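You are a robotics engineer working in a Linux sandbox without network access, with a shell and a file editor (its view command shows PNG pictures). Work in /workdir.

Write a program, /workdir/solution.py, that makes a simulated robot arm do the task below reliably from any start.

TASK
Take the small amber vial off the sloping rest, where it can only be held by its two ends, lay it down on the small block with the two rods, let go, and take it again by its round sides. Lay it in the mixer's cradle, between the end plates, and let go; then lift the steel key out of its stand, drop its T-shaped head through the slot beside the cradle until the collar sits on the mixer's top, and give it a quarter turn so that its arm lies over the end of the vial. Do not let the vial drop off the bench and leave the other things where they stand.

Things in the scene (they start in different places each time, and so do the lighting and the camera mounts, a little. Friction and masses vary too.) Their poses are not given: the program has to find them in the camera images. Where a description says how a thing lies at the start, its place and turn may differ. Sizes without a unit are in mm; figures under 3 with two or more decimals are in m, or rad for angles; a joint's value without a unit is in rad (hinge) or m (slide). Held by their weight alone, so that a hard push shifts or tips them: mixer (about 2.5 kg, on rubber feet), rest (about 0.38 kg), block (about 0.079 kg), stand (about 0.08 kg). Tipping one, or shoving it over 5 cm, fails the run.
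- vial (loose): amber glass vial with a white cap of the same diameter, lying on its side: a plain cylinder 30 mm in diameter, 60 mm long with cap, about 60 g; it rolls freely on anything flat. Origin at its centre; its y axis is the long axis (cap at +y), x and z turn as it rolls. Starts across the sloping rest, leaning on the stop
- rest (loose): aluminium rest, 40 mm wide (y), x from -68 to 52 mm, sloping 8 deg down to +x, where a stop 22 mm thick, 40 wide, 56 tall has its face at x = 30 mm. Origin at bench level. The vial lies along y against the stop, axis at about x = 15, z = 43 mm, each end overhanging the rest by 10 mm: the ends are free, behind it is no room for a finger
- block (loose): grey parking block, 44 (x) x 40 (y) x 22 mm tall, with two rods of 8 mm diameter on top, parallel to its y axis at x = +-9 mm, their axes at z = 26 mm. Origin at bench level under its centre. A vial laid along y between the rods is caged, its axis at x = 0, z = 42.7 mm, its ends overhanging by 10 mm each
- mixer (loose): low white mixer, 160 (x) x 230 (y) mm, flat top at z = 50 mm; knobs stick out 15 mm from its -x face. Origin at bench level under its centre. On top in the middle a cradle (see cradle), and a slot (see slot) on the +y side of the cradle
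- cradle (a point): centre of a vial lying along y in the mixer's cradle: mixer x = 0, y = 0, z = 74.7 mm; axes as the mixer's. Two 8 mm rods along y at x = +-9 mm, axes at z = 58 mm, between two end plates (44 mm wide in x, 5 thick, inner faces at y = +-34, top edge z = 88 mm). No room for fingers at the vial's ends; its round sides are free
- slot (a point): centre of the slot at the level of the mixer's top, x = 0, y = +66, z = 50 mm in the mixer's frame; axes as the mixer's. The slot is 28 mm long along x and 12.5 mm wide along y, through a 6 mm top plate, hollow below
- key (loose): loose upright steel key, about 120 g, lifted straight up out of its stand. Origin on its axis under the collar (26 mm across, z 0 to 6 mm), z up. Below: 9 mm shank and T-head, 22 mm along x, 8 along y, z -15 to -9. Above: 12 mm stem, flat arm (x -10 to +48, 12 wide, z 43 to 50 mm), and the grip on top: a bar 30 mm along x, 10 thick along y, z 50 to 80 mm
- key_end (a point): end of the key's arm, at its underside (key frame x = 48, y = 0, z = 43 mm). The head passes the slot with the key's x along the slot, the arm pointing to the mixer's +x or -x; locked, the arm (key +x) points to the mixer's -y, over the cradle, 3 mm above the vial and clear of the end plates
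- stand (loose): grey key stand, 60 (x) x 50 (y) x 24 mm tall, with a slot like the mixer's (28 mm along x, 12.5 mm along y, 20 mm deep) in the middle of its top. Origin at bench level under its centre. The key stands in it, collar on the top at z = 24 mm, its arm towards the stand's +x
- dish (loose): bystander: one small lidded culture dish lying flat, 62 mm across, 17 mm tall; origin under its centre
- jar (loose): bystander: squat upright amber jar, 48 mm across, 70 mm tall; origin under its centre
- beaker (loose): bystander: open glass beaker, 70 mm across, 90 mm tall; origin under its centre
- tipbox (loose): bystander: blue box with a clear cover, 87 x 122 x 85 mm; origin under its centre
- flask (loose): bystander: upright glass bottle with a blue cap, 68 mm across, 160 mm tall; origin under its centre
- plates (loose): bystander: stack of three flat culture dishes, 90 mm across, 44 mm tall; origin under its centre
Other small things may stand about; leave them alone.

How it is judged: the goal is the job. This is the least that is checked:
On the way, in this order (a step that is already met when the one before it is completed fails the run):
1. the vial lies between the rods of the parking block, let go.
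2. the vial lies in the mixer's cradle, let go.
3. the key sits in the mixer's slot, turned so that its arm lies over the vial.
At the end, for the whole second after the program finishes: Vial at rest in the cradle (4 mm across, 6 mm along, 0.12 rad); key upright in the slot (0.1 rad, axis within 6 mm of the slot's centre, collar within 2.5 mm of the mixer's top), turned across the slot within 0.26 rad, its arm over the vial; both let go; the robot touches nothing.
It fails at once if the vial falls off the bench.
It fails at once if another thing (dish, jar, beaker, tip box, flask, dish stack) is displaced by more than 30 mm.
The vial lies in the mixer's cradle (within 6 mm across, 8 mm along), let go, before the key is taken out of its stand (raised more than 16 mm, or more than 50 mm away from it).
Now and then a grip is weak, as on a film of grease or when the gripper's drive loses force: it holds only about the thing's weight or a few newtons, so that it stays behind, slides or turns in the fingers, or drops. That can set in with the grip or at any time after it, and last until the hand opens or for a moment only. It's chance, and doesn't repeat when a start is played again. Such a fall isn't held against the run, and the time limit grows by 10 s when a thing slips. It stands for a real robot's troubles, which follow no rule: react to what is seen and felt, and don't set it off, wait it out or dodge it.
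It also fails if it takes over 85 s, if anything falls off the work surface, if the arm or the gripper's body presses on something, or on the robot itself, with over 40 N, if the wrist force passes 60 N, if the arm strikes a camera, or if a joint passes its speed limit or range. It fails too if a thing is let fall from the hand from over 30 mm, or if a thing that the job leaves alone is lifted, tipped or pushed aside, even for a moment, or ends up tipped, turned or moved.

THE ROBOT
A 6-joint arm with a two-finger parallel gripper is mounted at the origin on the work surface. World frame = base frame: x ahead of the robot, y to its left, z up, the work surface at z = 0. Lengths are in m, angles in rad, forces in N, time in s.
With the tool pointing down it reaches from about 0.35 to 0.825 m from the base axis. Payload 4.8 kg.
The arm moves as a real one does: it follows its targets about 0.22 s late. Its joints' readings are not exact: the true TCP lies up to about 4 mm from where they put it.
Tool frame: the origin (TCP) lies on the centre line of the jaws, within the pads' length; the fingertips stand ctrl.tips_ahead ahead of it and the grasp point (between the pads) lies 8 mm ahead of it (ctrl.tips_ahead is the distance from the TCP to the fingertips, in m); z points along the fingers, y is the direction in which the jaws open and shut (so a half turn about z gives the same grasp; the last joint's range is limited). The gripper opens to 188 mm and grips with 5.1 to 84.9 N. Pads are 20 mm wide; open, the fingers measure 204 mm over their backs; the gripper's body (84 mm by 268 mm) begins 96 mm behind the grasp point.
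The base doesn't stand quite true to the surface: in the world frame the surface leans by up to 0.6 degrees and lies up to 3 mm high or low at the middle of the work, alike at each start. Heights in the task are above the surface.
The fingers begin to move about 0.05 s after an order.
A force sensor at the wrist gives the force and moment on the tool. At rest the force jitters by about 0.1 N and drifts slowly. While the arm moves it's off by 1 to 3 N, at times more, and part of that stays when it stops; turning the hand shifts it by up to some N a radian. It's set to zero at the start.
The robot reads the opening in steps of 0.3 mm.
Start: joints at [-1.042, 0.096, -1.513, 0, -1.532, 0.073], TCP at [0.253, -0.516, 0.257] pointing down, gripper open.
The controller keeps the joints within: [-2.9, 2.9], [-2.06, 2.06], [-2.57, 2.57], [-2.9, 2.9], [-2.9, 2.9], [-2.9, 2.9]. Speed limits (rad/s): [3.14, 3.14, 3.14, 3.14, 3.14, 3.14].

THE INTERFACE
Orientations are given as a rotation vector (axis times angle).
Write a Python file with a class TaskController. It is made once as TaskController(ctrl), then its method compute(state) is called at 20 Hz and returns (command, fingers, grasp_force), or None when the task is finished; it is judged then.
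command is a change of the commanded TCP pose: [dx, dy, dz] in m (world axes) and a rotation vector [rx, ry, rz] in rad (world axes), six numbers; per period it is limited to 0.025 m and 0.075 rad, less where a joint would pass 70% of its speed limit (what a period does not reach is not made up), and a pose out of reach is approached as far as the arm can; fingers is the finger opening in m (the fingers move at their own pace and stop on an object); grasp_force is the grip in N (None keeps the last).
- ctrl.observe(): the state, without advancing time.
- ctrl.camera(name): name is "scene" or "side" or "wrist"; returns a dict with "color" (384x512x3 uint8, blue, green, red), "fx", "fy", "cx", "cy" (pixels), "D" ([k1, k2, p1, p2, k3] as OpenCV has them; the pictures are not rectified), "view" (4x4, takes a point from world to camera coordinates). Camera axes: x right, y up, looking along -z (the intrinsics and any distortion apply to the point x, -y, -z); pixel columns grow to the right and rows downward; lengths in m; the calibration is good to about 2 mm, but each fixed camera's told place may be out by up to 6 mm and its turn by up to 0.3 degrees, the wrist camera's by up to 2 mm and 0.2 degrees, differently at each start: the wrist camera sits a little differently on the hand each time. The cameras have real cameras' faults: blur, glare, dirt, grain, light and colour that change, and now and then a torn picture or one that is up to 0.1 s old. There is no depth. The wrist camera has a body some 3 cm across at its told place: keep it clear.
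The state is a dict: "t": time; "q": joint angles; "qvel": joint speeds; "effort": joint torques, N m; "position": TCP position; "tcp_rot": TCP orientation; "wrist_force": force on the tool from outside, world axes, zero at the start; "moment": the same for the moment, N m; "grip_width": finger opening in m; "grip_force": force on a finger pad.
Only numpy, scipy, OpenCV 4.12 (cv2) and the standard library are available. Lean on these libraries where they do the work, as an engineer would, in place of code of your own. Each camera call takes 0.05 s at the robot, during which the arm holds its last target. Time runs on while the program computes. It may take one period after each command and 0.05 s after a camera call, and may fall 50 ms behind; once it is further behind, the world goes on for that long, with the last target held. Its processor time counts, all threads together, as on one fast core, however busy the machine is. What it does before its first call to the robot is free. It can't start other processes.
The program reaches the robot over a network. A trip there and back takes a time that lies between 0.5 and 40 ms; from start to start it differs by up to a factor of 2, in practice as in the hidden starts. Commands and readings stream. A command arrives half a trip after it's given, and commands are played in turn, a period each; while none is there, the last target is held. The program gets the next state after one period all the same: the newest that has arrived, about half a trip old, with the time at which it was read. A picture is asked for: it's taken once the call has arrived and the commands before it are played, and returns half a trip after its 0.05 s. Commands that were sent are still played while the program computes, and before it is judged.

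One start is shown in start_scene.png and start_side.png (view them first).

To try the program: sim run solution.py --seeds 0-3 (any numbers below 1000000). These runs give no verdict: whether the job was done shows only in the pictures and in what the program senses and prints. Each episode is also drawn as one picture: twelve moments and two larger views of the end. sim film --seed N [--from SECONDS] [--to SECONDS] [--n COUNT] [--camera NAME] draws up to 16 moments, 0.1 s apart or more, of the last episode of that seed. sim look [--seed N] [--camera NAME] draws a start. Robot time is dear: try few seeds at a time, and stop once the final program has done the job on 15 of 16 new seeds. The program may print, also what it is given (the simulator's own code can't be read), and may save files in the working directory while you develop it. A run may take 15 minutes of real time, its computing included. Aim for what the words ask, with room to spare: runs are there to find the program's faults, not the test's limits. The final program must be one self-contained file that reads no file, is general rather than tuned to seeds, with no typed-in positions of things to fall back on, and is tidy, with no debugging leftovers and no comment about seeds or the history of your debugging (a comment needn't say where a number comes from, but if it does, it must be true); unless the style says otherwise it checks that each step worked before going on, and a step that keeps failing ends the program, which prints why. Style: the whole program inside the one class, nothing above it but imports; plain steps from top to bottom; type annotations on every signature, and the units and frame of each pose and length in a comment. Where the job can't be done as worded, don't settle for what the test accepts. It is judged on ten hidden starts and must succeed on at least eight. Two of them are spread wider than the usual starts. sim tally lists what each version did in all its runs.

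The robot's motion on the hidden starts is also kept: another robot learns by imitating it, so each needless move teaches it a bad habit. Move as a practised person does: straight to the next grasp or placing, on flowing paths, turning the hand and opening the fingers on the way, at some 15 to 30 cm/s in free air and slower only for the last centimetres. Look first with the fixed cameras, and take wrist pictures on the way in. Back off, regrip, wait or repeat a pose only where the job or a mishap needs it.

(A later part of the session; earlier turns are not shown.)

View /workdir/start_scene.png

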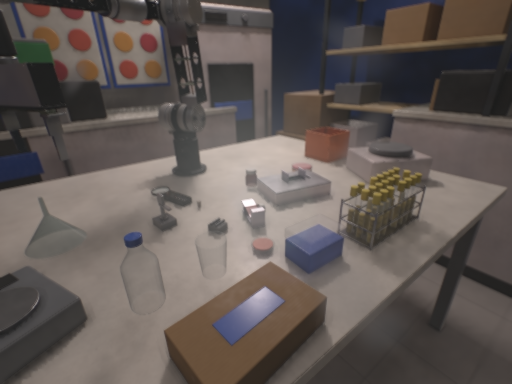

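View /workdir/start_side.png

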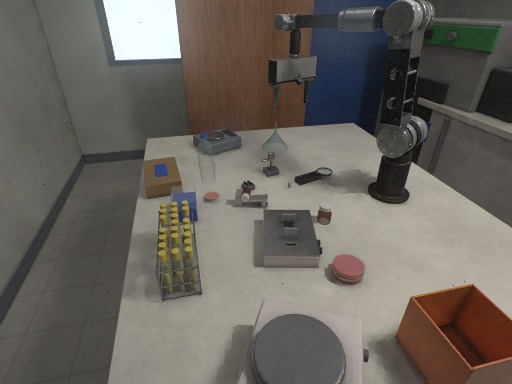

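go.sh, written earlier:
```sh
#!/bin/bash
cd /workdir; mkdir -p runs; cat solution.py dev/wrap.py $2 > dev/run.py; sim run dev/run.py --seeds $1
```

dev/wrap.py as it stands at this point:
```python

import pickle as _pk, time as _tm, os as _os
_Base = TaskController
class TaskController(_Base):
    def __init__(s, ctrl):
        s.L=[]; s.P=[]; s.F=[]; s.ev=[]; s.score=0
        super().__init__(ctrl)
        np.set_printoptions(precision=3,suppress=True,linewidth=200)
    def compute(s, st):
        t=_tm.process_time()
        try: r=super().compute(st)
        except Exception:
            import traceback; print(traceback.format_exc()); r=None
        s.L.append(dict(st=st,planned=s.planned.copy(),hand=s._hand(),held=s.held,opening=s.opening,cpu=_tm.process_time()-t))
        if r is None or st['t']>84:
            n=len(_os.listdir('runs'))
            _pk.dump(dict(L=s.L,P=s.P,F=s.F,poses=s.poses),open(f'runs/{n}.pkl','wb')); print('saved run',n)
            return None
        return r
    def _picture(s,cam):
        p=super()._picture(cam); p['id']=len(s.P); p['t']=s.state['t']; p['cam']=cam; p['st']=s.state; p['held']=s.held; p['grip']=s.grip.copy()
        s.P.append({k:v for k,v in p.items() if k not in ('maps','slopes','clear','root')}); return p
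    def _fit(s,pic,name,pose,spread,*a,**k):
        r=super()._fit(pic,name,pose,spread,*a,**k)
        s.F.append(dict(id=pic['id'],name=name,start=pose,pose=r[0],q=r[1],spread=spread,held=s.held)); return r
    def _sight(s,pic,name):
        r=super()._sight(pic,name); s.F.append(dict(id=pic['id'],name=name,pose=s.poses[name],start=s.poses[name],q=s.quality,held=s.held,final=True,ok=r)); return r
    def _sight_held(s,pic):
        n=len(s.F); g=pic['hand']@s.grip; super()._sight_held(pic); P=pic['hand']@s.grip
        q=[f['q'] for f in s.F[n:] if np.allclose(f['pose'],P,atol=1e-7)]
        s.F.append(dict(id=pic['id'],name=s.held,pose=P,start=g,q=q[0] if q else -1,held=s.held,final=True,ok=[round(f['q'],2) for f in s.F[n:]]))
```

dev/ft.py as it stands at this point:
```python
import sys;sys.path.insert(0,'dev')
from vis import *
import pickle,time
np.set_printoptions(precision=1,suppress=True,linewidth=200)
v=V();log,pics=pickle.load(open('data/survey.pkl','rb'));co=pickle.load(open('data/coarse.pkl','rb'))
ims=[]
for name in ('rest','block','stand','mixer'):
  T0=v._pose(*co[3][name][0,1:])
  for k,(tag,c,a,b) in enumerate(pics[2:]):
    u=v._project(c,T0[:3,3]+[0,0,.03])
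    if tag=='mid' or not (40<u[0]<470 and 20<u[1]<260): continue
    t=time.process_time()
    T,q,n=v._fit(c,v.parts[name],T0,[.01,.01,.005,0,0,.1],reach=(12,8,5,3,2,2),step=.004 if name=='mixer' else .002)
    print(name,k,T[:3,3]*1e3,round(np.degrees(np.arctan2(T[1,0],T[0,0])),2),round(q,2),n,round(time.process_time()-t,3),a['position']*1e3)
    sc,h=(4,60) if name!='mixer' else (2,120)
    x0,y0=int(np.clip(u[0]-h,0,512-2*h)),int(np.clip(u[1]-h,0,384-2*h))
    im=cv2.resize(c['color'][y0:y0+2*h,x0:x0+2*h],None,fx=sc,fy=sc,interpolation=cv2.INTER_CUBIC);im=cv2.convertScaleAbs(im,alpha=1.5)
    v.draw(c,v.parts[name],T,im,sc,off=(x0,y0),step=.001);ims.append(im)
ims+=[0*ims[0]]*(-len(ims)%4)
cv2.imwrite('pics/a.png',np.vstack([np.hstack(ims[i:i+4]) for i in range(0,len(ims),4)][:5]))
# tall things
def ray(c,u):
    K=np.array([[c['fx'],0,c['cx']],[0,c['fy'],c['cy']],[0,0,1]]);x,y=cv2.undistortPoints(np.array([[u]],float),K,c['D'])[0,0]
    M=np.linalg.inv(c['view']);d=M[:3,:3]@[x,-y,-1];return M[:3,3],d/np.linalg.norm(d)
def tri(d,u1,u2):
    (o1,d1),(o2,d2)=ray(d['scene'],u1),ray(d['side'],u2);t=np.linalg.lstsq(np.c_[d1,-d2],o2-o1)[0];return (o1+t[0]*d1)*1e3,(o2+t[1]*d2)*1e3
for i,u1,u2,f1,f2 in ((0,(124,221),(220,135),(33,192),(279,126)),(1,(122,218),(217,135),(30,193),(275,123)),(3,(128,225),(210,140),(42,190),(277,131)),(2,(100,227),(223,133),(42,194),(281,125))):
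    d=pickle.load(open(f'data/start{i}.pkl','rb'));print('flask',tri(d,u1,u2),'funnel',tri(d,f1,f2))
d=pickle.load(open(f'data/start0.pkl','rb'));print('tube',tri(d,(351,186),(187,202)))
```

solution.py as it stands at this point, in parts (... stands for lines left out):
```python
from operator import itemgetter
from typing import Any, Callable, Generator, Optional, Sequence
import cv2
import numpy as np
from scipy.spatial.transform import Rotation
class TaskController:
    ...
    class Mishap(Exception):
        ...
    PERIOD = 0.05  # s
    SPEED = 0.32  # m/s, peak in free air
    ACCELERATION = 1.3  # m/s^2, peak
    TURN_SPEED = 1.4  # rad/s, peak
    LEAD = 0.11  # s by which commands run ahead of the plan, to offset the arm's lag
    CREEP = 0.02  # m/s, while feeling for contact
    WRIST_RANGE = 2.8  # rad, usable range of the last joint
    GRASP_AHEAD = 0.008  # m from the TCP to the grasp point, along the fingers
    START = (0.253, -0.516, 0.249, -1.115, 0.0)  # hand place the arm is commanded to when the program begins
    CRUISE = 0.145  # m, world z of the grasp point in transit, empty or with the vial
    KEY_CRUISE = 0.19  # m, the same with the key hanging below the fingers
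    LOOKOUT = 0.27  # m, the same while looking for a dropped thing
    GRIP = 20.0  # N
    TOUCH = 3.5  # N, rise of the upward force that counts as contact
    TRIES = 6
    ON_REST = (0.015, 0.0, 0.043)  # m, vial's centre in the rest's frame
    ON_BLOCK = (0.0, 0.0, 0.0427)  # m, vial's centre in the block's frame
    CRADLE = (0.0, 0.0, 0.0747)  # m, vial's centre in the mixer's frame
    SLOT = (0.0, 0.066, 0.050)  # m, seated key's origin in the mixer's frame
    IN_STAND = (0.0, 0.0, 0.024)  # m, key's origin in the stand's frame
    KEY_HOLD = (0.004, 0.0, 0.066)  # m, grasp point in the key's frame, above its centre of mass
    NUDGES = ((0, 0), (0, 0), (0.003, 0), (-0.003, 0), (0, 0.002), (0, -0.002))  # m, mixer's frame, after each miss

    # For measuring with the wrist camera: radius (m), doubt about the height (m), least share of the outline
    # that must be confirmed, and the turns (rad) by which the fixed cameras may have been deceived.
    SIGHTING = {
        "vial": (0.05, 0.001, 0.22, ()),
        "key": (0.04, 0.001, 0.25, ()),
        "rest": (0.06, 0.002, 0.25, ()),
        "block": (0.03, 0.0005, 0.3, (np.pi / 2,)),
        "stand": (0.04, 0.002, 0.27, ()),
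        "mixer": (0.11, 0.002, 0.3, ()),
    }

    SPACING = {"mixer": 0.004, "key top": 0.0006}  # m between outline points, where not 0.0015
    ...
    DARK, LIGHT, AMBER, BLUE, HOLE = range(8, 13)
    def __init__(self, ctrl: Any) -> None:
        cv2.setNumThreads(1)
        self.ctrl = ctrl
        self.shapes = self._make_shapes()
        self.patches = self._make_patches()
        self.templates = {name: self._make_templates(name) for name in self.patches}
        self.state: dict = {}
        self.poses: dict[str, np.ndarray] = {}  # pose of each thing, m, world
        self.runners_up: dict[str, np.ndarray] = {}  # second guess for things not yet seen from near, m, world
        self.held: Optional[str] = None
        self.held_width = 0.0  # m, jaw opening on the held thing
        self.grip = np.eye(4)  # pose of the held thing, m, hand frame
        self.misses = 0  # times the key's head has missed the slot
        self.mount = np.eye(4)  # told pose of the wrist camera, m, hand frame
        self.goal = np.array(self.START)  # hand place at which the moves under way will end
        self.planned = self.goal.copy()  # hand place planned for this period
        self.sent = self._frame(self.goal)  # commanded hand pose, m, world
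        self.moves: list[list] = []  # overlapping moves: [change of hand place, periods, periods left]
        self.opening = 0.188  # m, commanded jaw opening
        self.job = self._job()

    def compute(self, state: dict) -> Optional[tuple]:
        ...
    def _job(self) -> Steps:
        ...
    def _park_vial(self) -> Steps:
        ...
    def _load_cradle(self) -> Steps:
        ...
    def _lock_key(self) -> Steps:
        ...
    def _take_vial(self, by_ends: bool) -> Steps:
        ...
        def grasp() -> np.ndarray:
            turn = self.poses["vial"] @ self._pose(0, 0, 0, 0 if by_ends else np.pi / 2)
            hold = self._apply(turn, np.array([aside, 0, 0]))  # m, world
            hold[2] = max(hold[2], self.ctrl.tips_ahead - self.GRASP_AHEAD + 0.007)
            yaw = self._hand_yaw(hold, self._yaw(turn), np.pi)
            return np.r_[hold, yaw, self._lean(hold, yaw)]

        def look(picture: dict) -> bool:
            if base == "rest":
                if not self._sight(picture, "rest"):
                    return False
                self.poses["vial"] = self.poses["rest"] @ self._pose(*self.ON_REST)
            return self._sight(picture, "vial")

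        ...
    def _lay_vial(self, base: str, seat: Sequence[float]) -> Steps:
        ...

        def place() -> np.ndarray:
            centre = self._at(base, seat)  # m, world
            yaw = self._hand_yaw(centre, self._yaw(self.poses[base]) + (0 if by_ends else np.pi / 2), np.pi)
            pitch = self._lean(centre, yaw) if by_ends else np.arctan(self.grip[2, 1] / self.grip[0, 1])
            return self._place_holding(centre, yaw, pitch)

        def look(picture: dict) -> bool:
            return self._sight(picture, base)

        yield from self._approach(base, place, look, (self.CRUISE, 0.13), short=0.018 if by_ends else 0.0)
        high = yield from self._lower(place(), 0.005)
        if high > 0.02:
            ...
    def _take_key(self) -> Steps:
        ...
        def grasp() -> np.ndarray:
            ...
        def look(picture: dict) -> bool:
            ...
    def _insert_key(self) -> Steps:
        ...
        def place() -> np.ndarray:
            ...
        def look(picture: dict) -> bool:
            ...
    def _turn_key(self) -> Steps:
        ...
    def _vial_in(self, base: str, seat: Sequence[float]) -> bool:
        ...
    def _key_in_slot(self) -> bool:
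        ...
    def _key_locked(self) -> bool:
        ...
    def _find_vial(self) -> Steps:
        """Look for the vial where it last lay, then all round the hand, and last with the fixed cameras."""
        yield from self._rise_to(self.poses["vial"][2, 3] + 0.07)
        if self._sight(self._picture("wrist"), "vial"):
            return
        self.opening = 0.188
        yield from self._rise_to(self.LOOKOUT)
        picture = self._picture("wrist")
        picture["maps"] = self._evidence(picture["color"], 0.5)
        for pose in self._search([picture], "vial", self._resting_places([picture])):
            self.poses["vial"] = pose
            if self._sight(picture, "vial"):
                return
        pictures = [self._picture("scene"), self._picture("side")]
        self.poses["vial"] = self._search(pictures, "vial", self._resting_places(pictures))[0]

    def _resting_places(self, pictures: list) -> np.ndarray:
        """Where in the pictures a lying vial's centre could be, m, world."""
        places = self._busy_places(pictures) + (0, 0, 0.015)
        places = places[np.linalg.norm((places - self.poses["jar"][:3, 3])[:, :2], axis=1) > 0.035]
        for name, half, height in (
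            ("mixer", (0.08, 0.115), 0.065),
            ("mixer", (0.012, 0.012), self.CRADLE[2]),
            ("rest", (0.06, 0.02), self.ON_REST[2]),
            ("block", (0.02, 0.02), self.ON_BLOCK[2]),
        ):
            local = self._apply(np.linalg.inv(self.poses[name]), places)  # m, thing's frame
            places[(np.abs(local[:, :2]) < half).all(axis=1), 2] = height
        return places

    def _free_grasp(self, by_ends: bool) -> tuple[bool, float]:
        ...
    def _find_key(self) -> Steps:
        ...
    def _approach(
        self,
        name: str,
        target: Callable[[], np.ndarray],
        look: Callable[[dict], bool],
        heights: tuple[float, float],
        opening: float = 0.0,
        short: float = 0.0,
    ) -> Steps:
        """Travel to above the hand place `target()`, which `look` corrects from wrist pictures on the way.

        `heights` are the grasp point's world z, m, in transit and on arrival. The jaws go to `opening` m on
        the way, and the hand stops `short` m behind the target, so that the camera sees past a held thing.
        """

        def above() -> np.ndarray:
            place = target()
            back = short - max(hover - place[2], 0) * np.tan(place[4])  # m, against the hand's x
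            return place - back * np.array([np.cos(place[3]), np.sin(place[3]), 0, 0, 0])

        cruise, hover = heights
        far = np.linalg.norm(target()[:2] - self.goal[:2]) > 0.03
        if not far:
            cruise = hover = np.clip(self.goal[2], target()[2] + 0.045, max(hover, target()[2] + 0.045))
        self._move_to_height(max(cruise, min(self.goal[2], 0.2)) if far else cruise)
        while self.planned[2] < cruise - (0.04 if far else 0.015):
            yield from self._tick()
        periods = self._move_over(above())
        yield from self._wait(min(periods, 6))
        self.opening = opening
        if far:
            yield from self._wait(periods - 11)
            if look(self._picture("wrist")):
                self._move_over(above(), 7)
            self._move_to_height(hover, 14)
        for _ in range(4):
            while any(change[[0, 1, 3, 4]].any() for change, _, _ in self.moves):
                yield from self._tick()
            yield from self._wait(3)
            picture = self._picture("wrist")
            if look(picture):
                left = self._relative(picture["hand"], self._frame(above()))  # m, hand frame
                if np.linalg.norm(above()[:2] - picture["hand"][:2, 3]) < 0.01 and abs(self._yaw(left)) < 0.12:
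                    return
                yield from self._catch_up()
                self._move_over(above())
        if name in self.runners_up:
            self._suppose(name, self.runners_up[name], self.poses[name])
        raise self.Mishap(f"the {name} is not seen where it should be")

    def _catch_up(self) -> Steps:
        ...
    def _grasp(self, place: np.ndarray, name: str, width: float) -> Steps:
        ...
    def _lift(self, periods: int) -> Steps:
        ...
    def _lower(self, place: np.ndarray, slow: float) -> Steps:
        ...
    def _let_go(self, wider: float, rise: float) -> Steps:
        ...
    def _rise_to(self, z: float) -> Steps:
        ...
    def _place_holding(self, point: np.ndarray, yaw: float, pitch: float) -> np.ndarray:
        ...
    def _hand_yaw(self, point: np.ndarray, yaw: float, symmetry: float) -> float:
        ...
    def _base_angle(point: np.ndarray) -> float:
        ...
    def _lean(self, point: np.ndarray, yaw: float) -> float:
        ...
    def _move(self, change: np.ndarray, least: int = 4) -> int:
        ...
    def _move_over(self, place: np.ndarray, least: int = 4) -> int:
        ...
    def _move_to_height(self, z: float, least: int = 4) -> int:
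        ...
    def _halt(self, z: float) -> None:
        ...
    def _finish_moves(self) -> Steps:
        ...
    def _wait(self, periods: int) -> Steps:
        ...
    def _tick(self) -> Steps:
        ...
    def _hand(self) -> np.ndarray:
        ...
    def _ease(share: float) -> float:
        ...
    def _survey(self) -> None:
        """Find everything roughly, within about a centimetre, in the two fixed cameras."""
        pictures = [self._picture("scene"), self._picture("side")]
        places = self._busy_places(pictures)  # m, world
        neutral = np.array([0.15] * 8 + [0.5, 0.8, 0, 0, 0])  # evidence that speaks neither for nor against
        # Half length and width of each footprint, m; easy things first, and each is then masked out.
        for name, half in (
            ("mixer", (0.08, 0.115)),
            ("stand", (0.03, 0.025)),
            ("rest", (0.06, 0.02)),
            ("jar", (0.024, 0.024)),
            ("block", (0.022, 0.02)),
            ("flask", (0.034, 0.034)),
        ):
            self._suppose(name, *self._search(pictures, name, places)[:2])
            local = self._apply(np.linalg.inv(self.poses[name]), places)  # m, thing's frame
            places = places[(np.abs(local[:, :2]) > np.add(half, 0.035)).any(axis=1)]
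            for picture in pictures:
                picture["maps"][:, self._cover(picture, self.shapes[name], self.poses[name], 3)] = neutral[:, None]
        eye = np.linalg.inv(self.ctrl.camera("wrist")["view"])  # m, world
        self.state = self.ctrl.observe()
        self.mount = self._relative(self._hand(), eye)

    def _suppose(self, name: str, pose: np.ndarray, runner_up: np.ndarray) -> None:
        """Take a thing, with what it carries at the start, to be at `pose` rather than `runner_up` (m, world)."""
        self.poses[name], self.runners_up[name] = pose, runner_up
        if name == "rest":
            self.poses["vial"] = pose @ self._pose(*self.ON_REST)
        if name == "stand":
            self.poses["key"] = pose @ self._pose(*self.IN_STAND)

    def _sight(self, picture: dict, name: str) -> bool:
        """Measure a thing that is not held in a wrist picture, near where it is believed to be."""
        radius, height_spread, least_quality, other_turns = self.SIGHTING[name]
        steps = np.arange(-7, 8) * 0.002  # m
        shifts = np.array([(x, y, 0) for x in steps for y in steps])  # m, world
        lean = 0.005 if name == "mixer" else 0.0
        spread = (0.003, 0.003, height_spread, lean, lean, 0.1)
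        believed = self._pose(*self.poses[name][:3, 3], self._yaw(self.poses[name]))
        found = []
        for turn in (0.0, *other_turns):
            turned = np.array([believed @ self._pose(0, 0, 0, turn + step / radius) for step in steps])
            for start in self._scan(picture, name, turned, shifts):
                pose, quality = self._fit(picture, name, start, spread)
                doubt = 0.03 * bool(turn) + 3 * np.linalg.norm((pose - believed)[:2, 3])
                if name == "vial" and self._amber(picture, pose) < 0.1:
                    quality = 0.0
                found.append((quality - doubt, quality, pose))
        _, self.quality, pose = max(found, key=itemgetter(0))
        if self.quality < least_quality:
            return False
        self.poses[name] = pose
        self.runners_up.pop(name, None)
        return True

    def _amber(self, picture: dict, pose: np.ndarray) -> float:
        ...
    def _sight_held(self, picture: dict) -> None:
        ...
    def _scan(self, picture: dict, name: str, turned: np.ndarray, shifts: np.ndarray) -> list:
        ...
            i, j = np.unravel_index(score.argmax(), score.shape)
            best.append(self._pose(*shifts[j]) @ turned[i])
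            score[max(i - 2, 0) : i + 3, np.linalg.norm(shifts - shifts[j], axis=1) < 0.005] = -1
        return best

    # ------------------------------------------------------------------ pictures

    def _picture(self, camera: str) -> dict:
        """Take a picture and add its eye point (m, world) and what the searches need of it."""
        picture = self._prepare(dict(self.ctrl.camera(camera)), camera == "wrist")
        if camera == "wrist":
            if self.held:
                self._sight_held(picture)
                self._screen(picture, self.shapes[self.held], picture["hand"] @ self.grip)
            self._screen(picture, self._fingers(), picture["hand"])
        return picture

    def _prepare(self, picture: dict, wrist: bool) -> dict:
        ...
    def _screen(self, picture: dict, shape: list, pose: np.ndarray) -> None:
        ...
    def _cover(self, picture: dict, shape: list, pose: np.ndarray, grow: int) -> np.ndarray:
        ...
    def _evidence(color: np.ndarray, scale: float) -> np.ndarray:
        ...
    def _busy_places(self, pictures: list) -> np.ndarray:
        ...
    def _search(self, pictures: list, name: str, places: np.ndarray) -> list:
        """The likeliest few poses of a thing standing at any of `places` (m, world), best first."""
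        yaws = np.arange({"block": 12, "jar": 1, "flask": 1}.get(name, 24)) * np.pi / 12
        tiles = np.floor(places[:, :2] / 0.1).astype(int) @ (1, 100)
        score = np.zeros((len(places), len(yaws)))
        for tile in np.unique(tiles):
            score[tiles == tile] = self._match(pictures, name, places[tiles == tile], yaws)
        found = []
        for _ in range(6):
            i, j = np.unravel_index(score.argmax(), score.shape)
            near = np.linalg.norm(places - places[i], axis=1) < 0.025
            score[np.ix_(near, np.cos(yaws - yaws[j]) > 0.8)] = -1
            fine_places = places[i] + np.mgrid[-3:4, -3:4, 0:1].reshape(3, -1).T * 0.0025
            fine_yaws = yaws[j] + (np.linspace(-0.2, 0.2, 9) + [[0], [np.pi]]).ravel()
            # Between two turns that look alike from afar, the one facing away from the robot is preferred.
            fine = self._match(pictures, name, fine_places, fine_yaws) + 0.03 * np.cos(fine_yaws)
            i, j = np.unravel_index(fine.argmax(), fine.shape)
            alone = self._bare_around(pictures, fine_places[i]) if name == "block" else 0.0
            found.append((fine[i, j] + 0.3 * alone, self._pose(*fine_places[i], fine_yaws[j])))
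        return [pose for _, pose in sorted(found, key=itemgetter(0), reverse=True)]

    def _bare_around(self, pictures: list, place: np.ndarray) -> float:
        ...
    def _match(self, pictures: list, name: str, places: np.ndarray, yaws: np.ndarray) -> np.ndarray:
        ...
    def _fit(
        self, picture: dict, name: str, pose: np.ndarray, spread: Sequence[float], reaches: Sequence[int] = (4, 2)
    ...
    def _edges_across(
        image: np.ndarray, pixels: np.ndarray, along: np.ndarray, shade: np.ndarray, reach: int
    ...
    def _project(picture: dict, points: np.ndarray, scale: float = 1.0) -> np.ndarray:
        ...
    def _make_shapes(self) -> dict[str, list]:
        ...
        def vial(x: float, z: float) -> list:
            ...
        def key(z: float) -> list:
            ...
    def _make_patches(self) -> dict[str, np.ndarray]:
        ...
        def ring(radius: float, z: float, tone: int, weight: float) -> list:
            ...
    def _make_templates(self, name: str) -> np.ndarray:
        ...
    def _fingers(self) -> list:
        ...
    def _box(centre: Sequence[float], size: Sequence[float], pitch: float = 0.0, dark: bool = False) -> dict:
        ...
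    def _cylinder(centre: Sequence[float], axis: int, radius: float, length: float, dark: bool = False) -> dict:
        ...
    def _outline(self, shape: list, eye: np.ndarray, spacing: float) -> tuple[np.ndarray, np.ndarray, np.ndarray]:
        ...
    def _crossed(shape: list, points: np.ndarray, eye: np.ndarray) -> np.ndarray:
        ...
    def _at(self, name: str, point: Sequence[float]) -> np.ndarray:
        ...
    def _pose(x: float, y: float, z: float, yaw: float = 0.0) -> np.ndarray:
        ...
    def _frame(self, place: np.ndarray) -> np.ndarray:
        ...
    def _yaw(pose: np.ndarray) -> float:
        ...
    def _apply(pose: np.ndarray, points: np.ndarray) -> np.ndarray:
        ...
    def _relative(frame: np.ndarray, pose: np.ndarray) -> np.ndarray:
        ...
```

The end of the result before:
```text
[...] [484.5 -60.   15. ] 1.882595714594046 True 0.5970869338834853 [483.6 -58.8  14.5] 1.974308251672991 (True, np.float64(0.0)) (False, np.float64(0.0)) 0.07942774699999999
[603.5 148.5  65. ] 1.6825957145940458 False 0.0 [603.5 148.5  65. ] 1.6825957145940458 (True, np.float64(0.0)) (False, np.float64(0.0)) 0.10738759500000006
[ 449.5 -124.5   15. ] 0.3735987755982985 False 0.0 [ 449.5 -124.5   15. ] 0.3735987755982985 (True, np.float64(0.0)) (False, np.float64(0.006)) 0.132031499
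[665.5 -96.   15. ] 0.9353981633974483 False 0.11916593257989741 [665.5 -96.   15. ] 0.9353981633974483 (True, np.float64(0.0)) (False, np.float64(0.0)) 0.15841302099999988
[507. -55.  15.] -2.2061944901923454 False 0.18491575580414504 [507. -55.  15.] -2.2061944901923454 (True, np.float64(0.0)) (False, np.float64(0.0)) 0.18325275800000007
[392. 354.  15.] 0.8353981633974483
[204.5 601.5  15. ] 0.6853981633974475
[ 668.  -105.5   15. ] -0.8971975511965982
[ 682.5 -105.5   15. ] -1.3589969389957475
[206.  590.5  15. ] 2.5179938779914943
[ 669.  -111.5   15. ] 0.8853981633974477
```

```bash
cd /workdir && cat > /tmp/lib.py <<'E'
s=open('solution.py').read()
def rep(a,b):
    global s
    assert s.count(a)==1,(s.count(a),a)
    s=s.replace(a,b)
def cut(a,b,new):
    global s
    i=s.index(a); j=s.index(b,i); s=s[:i]+new+s[j:]
import atexit
def save(): open('solution.py','w').write(s)
E
cat /tmp/lib.py - > /tmp/p.py <<'E'
rep('''    def _sight(self, picture: dict, name: str) -> bool:
        """Measure a thing that is not held in a wrist picture, near where it is believed to be."""
''','''    def _sight(self, picture: dict, name: str) -> float:
        """Measure a thing that is not held in a wrist picture, near where it is believed to be.

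        Returns the share of its outline that was confirmed, or 0 if it is not seen.
        """
''')
rep('''        _, self.quality, pose = max(found, key=itemgetter(0))
        if self.quality < least_quality:
            return False
''','''        _, quality, pose = max(found, key=itemgetter(0))
        if quality < least_quality:
            return 0.0
''')
rep('''        self.runners_up.pop(name, None)
        return True''','''        self.runners_up.pop(name, None)
        return quality''')
s=s.replace('def look(picture: dict) -> bool:','def look(picture: dict) -> float:').replace('Callable[[dict], bool]','Callable[[dict], float]')
rep('''                    return False
                self.poses["vial"] =''','''                    return 0.0
                self.poses["vial"] =''')
rep('self._amber(picture, pose) < 0.1:','self._amber(picture, pose) < 0.05:')
rep('(0.04, 0.001, 0.25, ())','(0.04, 0.001, 0.22, ())')
cut('''        for pose in self._search([picture], "vial"''','    def _resting_places','''        found = []
        for pose in self._search([picture], "vial", self._resting_places([picture])):
            for cap_end in (np.eye(4), self._pose(0, -0.016, 0, np.pi)):  # the glass stays, the cap changes ends
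                self.poses["vial"] = pose @ cap_end
                found.append((self._sight(picture, "vial"), self.poses["vial"]))
        quality, self.poses["vial"] = max(found, key=itemgetter(0))
        if quality < 0.4:
            pictures = [self._picture("scene"), self._picture("side")]
            for picture, amber in zip(pictures, self.amber_at_start):
                picture["maps"][self.AMBER] -= cv2.dilate(amber, np.ones((3, 3)))
            self.poses["vial"] = self._search(pictures, "vial", self._resting_places(pictures))[0]

''')
rep('''        self.held: Optional''','''        self.amber_at_start: list[np.ndarray] = []  # what else is amber in the fixed cameras' pictures
        self.held: Optional''')
rep('''        eye = np.linalg.inv(self.ctrl''','''        self.amber_at_start = [picture["maps"][self.AMBER] for picture in pictures]
        eye = np.linalg.inv(self.ctrl''')
save()
E
python3 /tmp/p.py; python3 - <<'E'
s=open('/workdir/dev/wrap.py').read()
i=s.index('    def _picture'); j=s.index('    def _fit')
s=s[:i]+'''    def _prepare(s,p,wrist):
        p=super()._prepare(p,wrist); p['id']=len(s.P); p['t']=s.state['t']; p['cam']='wrist' if wrist else 'fixed'; p['st']=s.state; p['held']=s.held; p['grip']=s.grip.copy()
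        s.P.append({k:v for k,v in p.items() if k not in ('maps','slopes','clear','root')}); return p
    def _lower(s,place,slow):
        h=yield from super()._lower(place,slow); s.ev.append(f"{s.held} high {h*1e3:.1f} grip {s.grip[:3,3]*1e3} pitch {place[4]:.2f}"); return h
'''+s[j:]
s=s.replace("q=s.quality","q=r").replace("print('saved run',n)","print('saved run',n,'pictures',len(s.P),*s.ev,sep=' | ')").replace("precision=3","precision=1")
open('/workdir/dev/wrap.py','w').write(s)
E
dev/go.sh 24-27
```

```text
seed 24: ran (28.84 s, 0.68 s of it while the program computed)
  peaks (forces smoothed over 0.04 s; joint_speed as a share of its limit): {'wrist_N': 7.25, 'joint_speed': 0.47}
  printed:
    Done: the vial lies in the cradle under the locked key.
    saved run | 19 | pictures | 16 | vial high -3.0 grip [-0.6  2.7 -0.1] pitch -0.00 | vial high -1.0 grip [1.1 2.7 1.7] pitch 0.06 | key high -8.1 grip [ -4.5   2.7 -69.8] pitch 0.01
seed 25: ran (29.54 s, 0.47 s of it while the program computed)
  peaks (forces smoothed over 0.04 s; joint_speed as a share of its limit): {'wrist_N': 9.76, 'joint_speed': 0.56}
  printed:
    Done: the vial lies in the cradle under the locked key.
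    saved run | 18 | pictures | 16 | vial high -1.7 grip [-0.4  2.1 -0.4] pitch -0.00 | vial high -4.1 grip [-0.5  2.3 -0.2] pitch 0.00 | key high -8.3 grip [ -5.4   1.6 -74.5] pitch 0.02
seed 26: ran (27.18 s, 0.79 s of it while the program computed)
  peaks (forces smoothed over 0.04 s; joint_speed as a share of its limit): {'wrist_N': 10.7, 'joint_speed': 0.55}
  printed:
    Done: the vial lies in the cradle under the locked key.
    saved run | 16 | pictures | 16 | vial high -1.1 grip [ 0.   1.3 -0.1] pitch -0.00 | vial high -2.4 grip [-0.4  1.1 -0.3] pitch 0.00 | key high -1.3 grip [ -3.9   1.6 -66.3] pitch -0.00
seed 27: ran (28.52 s, 0.55 s of it while the program computed)
  peaks (forces smoothed over 0.04 s; joint_speed as a share of its limit): {'wrist_N': 9.48, 'joint_speed': 0.59}
  printed:
    Done: the vial lies in the cradle under the locked key.
    saved run | 17 | pictures | 16 | vial high -0.9 grip [-0.5 -0.2 -0.6] pitch -0.00 | vial high -1.0 grip [-1.4 -0.3 -0.6] pitch 0.00 | key high -8.2 grip [ -4.8  -0.1 -74.1] pitch 0.03
seed 24 drawn, picture: /workdir/pics/film_45_24.png
seed 25 drawn, picture: /workdir/pics/film_45_25.png
seed 26 drawn, picture: /workdir/pics/film_45_26.png
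seed 27 drawn, picture: /workdir/pics/film_45_27.png
4 run
```

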